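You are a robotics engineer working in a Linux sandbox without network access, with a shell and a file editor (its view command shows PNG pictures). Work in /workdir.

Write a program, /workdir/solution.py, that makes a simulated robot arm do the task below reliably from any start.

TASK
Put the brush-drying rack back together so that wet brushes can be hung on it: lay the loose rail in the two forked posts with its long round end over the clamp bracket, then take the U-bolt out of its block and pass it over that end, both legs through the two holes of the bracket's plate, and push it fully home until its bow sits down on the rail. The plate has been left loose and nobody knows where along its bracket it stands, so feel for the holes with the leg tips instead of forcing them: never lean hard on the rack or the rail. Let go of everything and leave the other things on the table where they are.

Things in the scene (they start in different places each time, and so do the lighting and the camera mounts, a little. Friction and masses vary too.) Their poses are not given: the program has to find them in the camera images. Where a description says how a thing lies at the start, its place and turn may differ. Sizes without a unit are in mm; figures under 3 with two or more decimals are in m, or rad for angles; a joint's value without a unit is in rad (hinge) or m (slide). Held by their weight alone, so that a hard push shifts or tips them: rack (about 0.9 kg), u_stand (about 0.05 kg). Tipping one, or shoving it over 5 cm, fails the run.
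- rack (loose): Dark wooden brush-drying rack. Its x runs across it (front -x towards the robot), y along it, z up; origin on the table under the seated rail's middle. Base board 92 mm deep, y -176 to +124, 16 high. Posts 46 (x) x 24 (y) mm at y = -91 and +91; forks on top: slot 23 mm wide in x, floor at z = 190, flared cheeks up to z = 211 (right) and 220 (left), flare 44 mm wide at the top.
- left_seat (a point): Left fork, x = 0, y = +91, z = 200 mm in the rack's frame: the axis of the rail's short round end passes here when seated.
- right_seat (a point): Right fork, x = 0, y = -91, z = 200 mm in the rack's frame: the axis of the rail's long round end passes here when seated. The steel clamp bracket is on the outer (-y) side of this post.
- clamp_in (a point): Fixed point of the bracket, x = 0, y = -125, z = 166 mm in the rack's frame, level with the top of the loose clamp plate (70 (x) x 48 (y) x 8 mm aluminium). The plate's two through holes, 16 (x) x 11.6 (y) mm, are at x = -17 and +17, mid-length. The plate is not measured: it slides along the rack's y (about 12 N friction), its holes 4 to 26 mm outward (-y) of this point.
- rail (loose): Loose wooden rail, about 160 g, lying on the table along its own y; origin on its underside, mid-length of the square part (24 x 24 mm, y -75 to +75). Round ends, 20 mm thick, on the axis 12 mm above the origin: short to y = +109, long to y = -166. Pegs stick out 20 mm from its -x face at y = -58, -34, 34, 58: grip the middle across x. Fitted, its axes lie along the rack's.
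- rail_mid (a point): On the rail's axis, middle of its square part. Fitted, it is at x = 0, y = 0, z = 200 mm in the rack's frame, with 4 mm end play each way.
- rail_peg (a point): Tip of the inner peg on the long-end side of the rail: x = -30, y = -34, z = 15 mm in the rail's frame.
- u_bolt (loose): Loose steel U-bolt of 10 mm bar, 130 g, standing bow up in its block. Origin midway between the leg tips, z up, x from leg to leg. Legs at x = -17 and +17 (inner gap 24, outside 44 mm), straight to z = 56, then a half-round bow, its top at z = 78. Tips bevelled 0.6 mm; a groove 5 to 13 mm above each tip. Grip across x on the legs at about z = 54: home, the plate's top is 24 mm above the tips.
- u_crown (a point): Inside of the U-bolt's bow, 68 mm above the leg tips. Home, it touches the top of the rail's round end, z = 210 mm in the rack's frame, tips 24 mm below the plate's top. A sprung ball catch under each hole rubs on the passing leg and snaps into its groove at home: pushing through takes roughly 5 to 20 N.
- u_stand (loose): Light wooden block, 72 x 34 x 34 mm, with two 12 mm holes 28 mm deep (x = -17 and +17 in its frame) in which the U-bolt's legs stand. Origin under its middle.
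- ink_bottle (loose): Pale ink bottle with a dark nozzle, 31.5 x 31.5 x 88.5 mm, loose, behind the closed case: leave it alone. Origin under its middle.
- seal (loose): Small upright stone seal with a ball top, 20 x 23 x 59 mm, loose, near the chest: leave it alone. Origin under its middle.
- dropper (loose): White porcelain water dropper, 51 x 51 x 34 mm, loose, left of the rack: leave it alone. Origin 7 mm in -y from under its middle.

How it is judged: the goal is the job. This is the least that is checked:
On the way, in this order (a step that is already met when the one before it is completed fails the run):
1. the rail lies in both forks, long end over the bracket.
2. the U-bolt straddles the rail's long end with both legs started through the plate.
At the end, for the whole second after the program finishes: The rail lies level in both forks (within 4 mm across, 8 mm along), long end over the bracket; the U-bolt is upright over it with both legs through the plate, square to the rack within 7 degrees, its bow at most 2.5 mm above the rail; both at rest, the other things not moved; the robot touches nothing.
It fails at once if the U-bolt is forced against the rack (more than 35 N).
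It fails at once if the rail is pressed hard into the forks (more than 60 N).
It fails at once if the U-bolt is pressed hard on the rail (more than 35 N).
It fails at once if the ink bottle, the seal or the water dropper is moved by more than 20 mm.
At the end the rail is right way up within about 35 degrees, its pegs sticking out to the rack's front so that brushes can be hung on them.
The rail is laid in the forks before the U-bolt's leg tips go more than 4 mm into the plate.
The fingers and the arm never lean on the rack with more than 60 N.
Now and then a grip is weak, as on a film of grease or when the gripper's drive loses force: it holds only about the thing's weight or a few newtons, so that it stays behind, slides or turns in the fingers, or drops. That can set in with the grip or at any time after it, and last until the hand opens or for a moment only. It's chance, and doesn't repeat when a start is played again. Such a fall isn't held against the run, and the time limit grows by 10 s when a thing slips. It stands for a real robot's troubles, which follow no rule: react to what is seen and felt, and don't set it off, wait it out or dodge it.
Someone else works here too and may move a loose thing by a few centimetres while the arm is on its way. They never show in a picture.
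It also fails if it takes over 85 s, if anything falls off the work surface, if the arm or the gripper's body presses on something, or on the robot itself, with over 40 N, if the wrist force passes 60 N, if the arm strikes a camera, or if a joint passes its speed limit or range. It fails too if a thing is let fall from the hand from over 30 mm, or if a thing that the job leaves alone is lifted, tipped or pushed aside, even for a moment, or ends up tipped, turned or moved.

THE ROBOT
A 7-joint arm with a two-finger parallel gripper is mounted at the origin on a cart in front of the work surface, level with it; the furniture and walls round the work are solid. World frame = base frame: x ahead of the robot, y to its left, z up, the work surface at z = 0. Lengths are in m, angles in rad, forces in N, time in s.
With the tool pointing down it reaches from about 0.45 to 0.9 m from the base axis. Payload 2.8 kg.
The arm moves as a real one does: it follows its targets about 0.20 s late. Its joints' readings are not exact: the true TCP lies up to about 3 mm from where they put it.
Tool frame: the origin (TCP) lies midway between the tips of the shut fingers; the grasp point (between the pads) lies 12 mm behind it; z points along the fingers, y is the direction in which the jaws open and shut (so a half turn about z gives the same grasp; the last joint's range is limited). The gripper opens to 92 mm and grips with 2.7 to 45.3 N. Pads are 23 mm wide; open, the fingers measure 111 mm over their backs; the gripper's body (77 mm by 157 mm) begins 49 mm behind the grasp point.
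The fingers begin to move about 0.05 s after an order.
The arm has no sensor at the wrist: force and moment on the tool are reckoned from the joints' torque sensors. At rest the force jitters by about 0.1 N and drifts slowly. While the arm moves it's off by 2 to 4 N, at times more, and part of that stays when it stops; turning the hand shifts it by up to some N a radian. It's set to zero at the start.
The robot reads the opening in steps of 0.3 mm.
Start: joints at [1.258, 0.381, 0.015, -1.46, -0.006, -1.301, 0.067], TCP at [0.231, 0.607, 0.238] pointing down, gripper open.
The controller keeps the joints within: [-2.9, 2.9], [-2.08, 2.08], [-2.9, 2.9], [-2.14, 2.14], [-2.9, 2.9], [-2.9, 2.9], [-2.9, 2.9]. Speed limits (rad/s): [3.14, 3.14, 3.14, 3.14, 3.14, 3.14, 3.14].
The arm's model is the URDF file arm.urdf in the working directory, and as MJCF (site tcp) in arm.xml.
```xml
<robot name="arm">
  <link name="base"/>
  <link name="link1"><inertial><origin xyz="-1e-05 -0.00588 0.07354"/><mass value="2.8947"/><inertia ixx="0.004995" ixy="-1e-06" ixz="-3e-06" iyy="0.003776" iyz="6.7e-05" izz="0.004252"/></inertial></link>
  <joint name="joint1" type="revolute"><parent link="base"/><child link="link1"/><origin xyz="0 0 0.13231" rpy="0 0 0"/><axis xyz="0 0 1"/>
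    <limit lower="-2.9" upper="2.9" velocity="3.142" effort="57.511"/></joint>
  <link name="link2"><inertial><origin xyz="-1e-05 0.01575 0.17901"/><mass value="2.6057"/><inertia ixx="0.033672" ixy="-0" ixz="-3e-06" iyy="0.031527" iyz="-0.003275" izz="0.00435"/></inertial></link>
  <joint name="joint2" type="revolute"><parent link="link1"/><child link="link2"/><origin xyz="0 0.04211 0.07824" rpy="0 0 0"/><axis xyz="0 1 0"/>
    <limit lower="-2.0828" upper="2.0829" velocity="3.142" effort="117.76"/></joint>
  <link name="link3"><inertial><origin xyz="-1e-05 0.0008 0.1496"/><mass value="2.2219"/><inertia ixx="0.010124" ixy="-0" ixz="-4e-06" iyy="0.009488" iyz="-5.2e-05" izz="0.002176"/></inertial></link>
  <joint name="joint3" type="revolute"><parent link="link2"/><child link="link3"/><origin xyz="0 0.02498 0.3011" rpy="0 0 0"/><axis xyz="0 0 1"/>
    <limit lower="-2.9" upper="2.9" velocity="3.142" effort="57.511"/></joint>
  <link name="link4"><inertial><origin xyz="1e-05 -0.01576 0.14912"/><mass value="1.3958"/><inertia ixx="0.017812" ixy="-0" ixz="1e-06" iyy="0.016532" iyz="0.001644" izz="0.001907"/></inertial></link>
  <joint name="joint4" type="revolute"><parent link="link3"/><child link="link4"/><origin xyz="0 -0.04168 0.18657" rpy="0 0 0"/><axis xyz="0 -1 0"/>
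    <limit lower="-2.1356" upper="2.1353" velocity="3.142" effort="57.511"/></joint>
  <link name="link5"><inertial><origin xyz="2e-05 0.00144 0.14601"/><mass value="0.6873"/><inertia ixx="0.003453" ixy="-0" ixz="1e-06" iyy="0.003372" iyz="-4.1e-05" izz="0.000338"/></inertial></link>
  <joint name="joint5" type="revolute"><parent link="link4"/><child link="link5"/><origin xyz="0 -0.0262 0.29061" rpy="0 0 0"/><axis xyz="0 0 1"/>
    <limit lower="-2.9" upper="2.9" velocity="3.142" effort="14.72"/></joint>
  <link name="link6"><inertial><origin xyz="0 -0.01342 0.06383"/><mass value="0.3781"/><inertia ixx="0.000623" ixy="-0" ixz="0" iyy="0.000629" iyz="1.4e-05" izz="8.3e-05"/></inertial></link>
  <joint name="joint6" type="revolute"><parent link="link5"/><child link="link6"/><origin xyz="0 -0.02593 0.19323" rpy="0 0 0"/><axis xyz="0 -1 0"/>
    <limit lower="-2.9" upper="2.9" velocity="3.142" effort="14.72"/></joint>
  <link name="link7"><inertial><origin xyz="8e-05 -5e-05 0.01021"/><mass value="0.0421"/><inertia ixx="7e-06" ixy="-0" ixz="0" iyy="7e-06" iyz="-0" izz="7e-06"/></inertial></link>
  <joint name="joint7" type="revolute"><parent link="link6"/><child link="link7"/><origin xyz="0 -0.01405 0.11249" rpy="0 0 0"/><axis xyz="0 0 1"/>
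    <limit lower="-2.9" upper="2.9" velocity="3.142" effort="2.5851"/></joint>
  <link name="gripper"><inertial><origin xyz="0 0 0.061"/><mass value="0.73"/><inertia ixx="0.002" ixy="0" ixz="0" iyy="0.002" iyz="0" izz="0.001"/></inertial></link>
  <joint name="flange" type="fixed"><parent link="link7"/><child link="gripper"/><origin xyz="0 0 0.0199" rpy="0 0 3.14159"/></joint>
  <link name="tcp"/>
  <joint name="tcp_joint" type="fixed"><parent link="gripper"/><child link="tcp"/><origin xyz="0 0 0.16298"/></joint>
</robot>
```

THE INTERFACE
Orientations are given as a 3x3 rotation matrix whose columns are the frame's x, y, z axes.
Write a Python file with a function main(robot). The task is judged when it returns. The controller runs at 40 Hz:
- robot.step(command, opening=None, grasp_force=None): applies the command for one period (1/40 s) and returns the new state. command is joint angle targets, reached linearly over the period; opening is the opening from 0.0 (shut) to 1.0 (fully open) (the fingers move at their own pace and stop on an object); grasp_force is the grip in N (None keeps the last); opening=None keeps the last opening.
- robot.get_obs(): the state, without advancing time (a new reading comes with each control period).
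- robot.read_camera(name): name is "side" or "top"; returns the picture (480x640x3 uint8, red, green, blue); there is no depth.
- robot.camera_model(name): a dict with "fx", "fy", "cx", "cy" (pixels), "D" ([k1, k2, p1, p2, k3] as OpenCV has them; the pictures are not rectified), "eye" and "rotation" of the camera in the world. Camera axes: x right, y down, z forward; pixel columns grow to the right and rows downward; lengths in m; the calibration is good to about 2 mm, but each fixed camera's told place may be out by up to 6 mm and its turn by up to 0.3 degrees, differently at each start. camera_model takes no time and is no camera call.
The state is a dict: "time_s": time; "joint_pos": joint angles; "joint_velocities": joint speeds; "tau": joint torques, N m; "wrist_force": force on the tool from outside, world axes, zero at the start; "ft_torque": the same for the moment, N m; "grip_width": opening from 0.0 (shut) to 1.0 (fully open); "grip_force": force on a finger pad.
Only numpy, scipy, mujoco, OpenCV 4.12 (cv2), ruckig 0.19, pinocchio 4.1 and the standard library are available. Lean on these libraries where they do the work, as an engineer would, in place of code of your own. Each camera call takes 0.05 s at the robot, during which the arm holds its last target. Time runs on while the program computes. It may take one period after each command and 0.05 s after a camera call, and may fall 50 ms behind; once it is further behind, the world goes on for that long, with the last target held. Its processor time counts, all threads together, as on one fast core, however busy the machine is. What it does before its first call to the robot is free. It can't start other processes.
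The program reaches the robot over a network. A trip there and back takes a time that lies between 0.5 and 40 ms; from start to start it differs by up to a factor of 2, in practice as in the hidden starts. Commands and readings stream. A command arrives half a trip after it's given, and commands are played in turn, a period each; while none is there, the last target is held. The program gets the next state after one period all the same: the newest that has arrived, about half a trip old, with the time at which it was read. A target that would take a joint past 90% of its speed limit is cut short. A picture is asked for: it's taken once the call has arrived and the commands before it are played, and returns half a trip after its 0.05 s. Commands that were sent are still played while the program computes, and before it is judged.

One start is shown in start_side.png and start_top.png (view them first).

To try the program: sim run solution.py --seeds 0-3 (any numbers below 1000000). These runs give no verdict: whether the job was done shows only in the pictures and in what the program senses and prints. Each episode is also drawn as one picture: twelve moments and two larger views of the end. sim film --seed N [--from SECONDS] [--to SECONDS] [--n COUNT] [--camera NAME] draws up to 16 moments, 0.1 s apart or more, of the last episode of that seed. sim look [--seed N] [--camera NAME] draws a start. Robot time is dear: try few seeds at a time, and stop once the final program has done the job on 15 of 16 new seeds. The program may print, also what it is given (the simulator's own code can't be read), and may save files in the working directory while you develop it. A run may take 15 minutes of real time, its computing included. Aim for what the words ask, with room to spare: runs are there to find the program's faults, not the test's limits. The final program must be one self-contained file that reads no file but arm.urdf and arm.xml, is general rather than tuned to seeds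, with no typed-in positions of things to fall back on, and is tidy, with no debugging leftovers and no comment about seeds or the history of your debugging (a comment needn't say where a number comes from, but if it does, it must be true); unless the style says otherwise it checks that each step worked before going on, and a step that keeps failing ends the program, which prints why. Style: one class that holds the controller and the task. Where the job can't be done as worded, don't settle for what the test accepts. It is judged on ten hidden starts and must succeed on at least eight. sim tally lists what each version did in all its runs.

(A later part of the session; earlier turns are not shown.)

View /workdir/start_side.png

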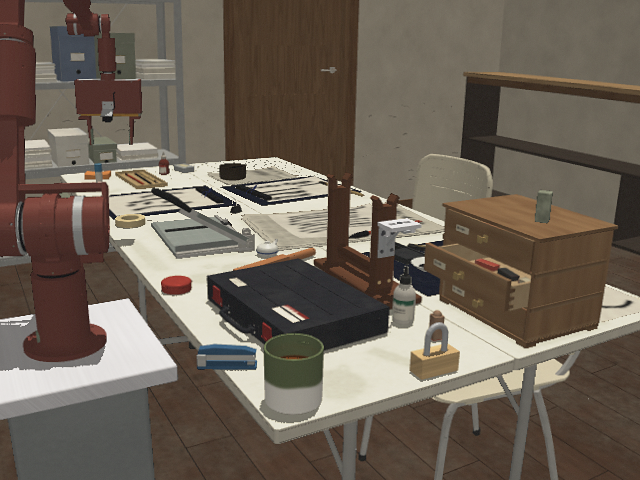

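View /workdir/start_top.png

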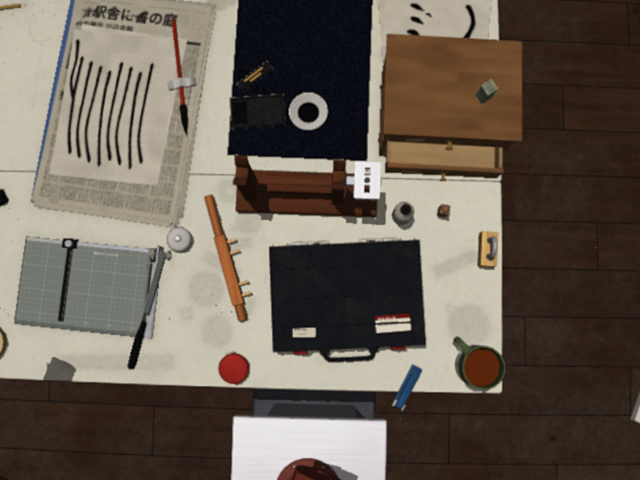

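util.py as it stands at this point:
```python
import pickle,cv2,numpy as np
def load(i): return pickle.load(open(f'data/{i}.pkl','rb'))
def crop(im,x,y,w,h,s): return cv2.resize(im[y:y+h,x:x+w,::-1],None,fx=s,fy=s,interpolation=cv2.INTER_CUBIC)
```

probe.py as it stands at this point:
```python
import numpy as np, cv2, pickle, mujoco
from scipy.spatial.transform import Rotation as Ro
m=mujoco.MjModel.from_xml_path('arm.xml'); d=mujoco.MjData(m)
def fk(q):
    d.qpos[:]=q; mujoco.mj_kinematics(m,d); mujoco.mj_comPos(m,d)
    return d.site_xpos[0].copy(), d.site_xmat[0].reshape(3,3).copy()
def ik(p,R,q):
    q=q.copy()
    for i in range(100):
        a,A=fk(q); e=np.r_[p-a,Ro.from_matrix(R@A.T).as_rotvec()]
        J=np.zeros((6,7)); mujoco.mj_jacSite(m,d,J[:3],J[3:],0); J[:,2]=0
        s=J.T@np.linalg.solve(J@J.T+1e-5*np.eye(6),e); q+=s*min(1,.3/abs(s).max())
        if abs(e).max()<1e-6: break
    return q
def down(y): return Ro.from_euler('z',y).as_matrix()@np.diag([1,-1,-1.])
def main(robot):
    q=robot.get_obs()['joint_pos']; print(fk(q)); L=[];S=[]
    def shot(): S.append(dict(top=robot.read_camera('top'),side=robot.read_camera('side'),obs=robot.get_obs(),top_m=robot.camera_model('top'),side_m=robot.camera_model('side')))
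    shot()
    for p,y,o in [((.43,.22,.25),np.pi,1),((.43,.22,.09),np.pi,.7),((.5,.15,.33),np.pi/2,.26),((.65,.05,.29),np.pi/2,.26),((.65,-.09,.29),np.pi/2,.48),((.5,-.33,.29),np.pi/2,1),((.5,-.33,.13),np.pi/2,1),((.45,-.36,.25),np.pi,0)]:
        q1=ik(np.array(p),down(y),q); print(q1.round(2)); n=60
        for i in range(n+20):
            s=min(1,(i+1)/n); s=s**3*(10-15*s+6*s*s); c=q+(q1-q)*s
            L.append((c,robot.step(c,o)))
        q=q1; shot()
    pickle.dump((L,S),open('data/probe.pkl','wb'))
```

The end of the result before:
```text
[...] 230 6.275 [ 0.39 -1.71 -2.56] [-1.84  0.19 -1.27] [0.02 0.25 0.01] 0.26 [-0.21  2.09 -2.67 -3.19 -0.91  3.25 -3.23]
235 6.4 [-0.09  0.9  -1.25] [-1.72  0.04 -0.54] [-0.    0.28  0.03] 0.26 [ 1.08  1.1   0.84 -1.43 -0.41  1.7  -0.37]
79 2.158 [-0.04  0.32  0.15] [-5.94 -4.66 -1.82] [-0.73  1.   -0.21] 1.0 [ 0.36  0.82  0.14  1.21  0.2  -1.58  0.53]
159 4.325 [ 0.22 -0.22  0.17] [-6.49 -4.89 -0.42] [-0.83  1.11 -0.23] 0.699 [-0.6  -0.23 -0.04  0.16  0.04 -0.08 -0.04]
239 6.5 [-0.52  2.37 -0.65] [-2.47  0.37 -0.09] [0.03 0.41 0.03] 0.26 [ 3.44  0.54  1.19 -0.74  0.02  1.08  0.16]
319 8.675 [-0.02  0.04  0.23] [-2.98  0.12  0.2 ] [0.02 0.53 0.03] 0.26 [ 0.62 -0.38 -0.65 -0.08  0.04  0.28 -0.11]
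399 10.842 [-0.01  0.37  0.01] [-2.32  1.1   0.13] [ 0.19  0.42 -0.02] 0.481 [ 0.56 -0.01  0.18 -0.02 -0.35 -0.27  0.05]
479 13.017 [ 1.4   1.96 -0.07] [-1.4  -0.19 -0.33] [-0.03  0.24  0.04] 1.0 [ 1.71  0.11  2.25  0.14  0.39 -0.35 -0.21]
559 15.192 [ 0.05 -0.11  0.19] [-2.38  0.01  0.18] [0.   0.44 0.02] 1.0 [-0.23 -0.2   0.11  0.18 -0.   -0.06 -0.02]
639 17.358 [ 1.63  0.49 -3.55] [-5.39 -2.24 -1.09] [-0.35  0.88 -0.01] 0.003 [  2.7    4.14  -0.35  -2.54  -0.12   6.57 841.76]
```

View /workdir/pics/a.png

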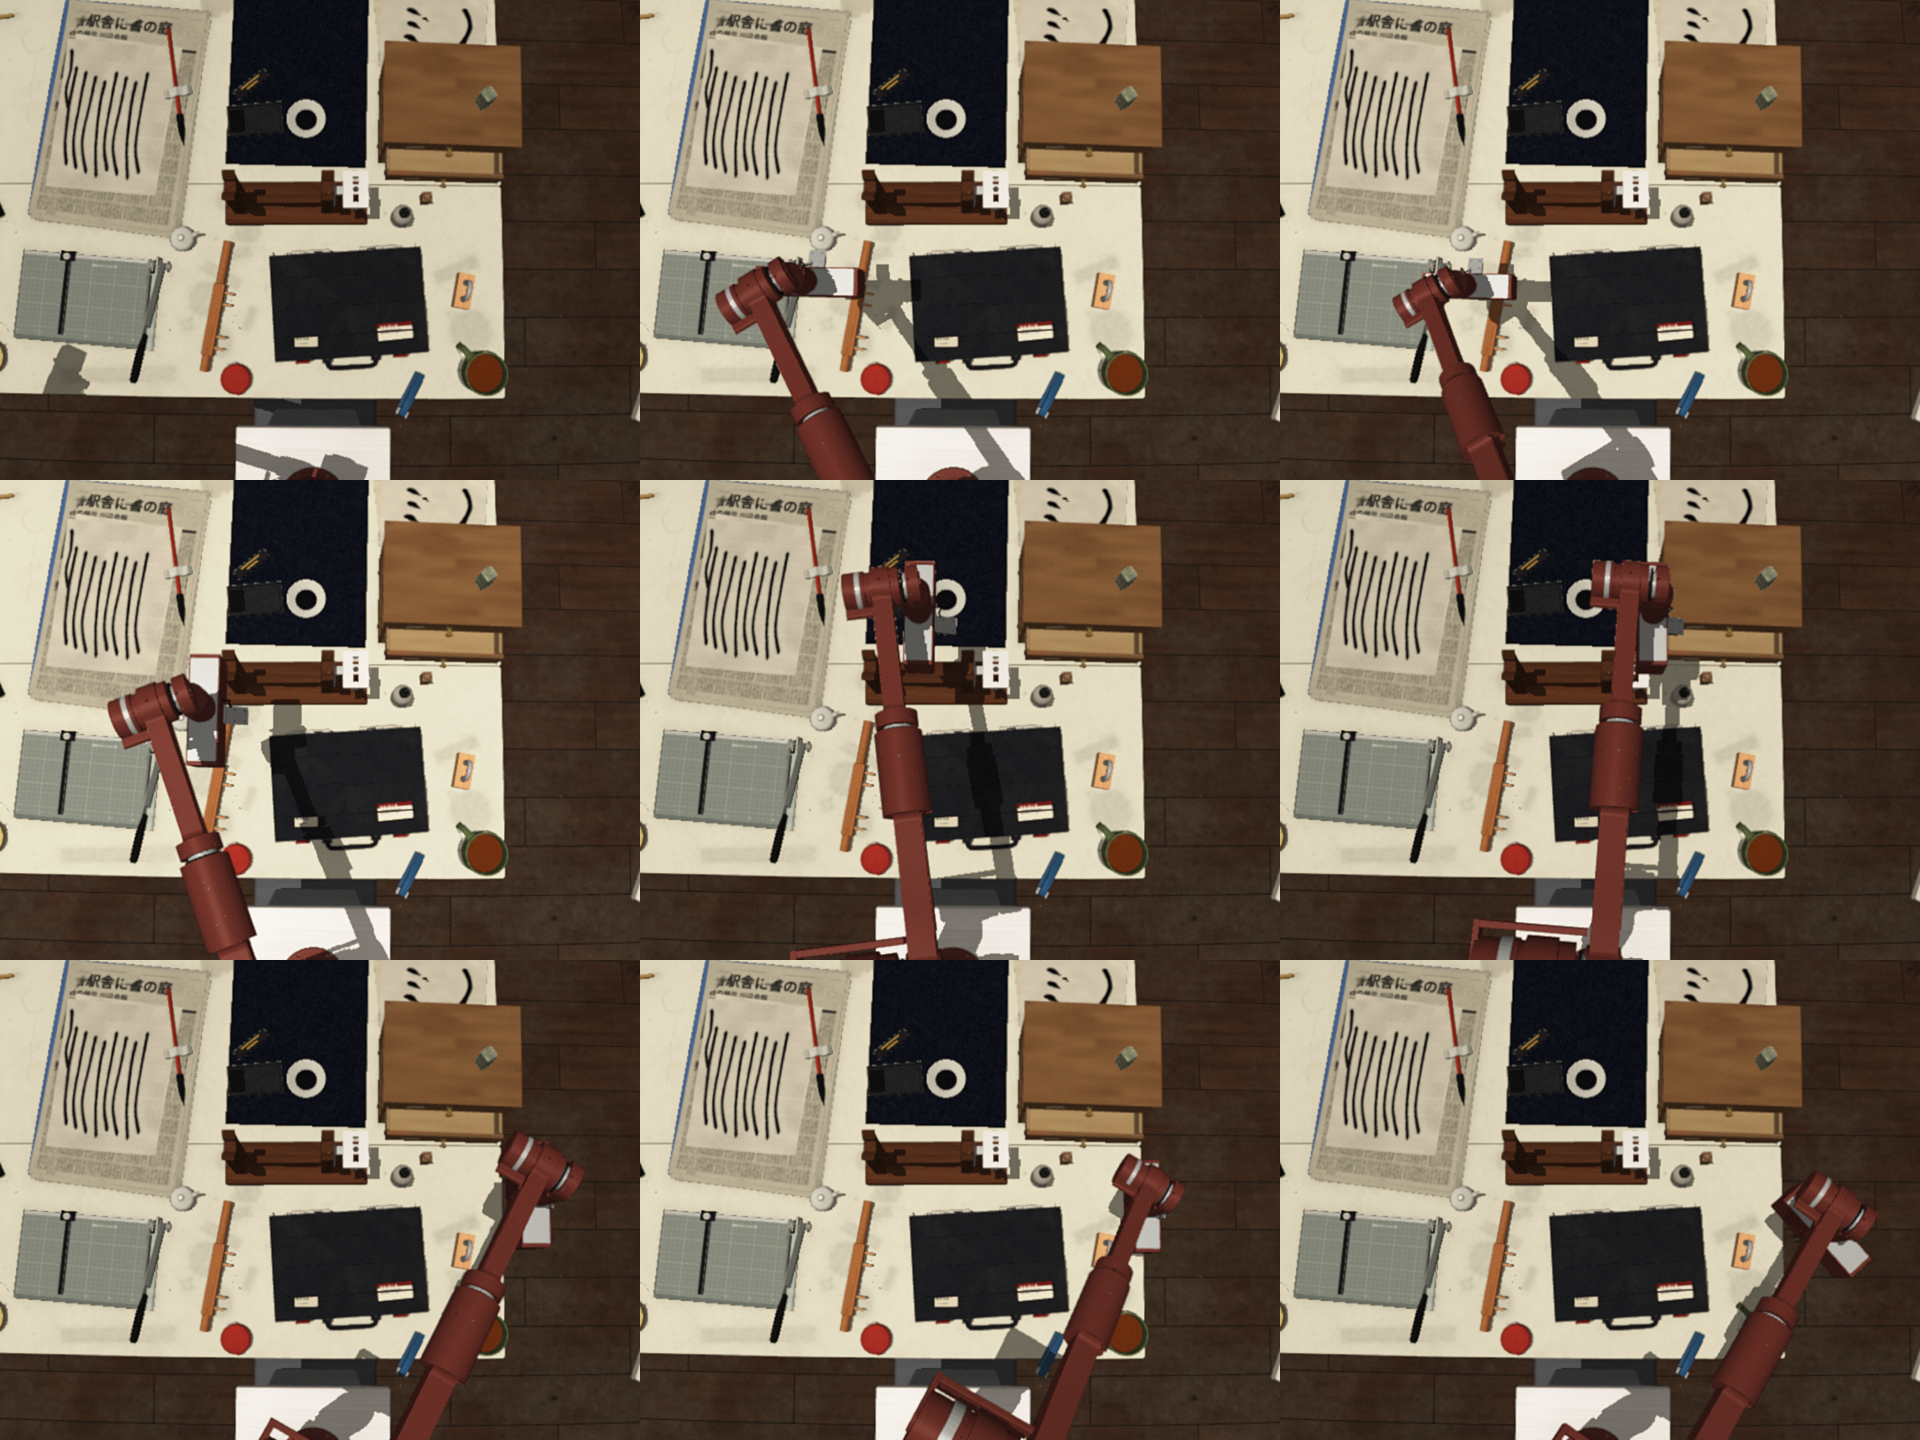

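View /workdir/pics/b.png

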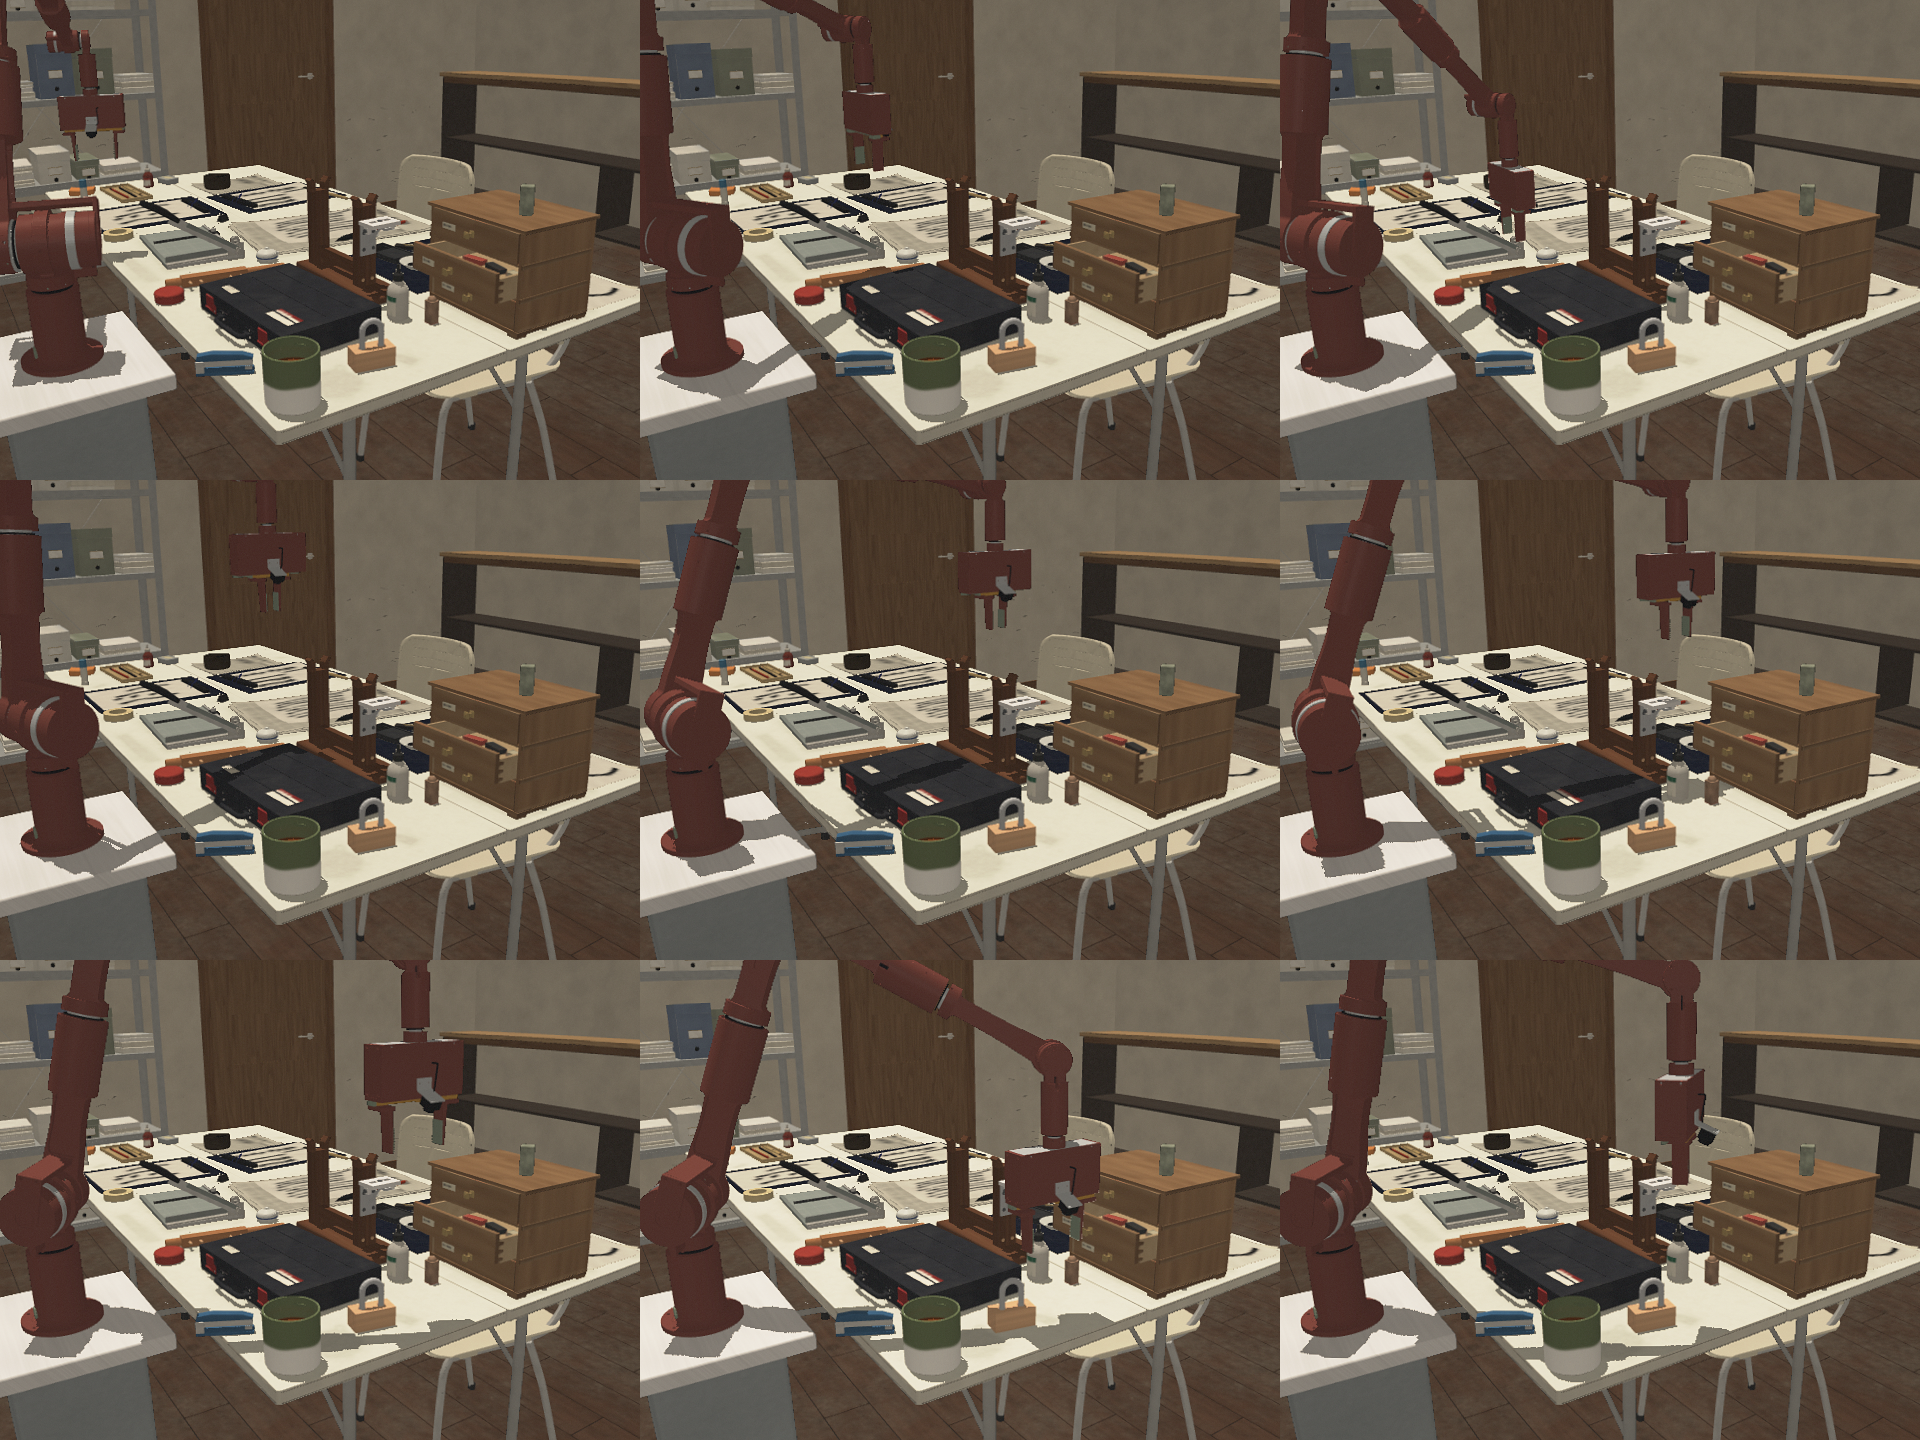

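```bash
cd /workdir; python - <<'E'
from util import *
from probe import fk
L,S=load('probe')
g=lambda im:(255*(im/255.)**.7).astype(np.uint8)
def pr(m,P):
    c=(P-m['eye'])@m['rotation']; x=c[...,:2]/c[...,2:]; x=x*(1+m['D'][0]*(x**2).sum(-1,keepdims=True)); return x*m['fx']+[m['cx'],m['cy']]
rows=[]
for cam,ids in (('top',(1,2,3)),('side',(4,5,7)),('side',(2,6,8))):
    r=[]
    for i in ids:
        s=S[i];p,R=fk(s['obs']['joint_pos']);u=pr(s[cam+'_m'],p-.08*R[:,2]).astype(int)-65
        im=g(crop(s[cam],*u,130,130,5))
        for P in [(x,y,z) for x in(-.023,.023) for y in (-.0785,.0785) for z in (-.061,-.15)]+[(0,0,0)]:
            v=(pr(s[cam+'_m'],p+R@P)-u+.5)*5; cv2.circle(im,tuple(v.astype(int)),2,(0,255,0),-1)
        r.append(im)
    rows.append(np.hstack(r))
cv2.imwrite('pics/a.png',np.vstack(rows))
E
```

View /workdir/pics/a.png

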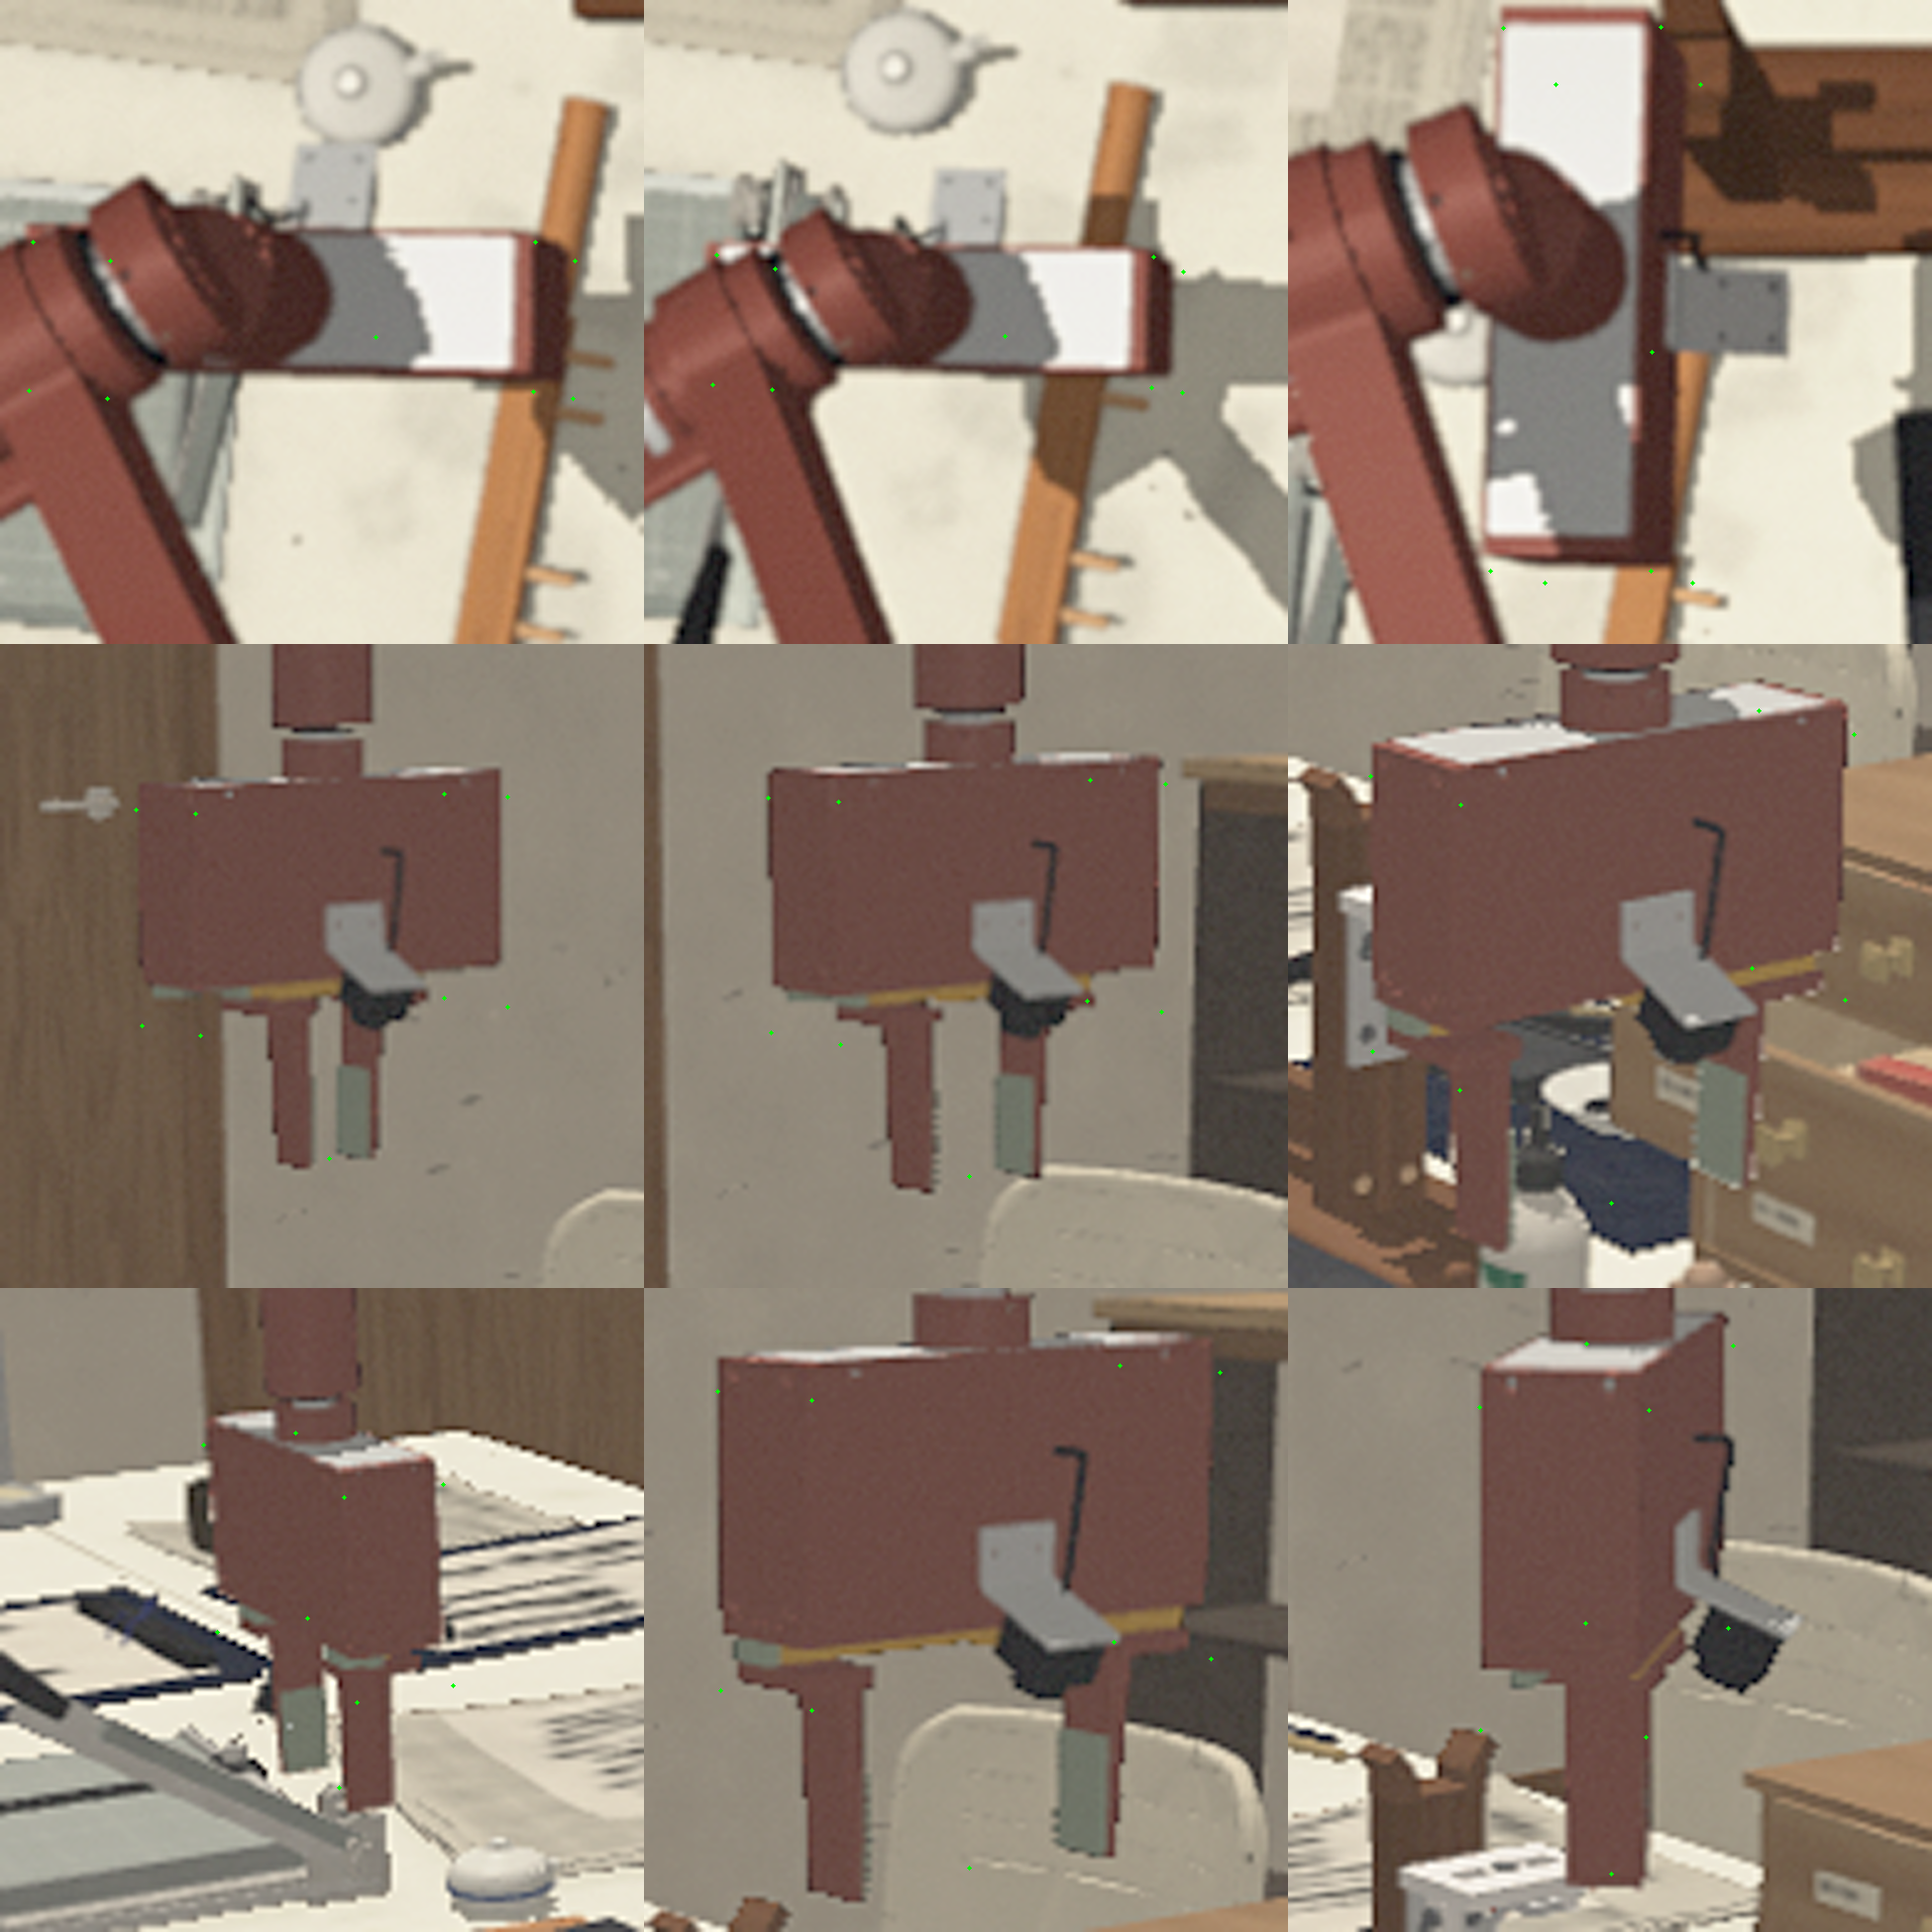

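```bash
cd /workdir; python - <<'E'
from util import *
import mujoco; print(mujoco.__version__); print(mujoco.mj_multiRay.__doc__)
def norm(im):
    f=im.astype(np.float32); s=f[::4,::4].reshape(-1,3); o=np.argsort(s.sum(1)); n=len(o)
    lo=s[o[int(.005*n):int(.03*n)]].mean(0); hi=s[o[int(.88*n):int(.97*n)]].mean(0)
    print(lo.round(),hi.round(),end=' | ')
    f=f/hi; b=(lo/hi).min(); return (f-b)/(1-b)
T=[];H=[]
for i in range(16):
    d=load(i); f=norm(d['top']); norm(d['side']); print()
    f=cv2.GaussianBlur(f,(0,0),.6)[130:410,150:530]
    h=cv2.cvtColor(np.clip(f,0,2)+.03,cv2.COLOR_RGB2HSV)
    v=cv2.applyColorMap(np.clip(((h[...,0]+180)%360-180)*4.25,0,255).astype(np.uint8),cv2.COLORMAP_JET)*np.clip((h[...,1:2]-.15)/.3,0,1)
    H.append(v.astype(np.uint8))
cv2.imwrite('pics/a.png',np.vstack([np.hstack(H[i*4:i*4+4]) for i in range(4)]))
E
```

View /workdir/pics/a.png

```text
3.10.0
mj_multiRay(m: mujoco._structs.MjModel, d: mujoco._structs.MjData, pnt: typing.Annotated[numpy.typing.NDArray[numpy.float64], "[3, 1]"], vec: typing.Annotated[numpy.typing.NDArray[numpy.float64], "[m, 1]"], geomgroup: typing.Annotated[numpy.typing.NDArray[numpy.uint8], "[6, 1]"] | None, flg_static: bool, bodyexclude: typing.SupportsInt | typing.SupportsIndex, geomid: typing.Annotated[numpy.typing.NDArray[numpy.int32], "[m, 1]", "flags.writeable"], dist: typing.Annotated[numpy.typing.NDArray[numpy.float64], "[m, 1]", "flags.writeable"], normal: typing.Annotated[numpy.typing.NDArray[numpy.float64], "[m, 1]", "flags.writeable"] | None, nray: typing.SupportsInt | typing.SupportsIndex, cutoff: typing.SupportsFloat | typing.SupportsIndex) -> None

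Intersect multiple rays emanating from a single point, compute normals if given. Similar semantics to mj_ray, but vec, normal and dist are arrays. Geoms further than cutoff are ignored.

[10. 12. 18.] [218. 210. 184.] | [36. 33. 32.] [219. 210. 184.] | 
[10. 12. 17.] [229. 217. 181.] | [37. 33. 32.] [215. 202. 169.] | 
[11. 12. 18.] [232. 225. 197.] | [41. 35. 35.] [224. 216. 192.] | 
[10. 11. 18.] [225. 216. 194.] | [33. 30. 29.] [217. 207. 184.] | 
[ 8. 10. 20.] [218. 227. 228.] | [46. 37. 31.] [213. 209. 182.] | 
[ 7.  9. 18.] [209. 220. 220.] | [33. 27. 25.] [228. 227. 202.] | 
[14. 15. 21.] [193. 198. 204.] | [32. 28. 29.] [211. 205. 187.] | 
[ 6.  8. 15.] [198. 204. 190.] | [39. 30. 28.] [224. 220. 199.] | 
[ 8. 11. 20.] [215. 228. 214.] | [55. 42. 35.] [228. 222. 185.] | 
[ 8. 10. 17.] [215. 222. 208.] | [50. 40. 34.] [228. 221. 198.] | 
[14. 15. 22.] [238. 231. 206.] | [60. 47. 39.] [208. 193. 164.] | 
[ 9. 11. 18.] [218. 209. 184.] | [53. 42. 37.] [198. 186. 163.] | 
[ 8. 11. 19.] [222. 227. 218.] | [31. 28. 27.] [232. 227. 207.] | 
[18. 18. 23.] [223. 217. 193.] | [37. 34. 33.] [230. 225. 205.] | 
[10. 12. 19.] [234. 226. 201.] | [36. 31. 30.] [200. 187. 161.] | 
[18. 19. 26.] [211. 219. 227.] | [31. 26. 25.] [212. 207. 182.] |
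```

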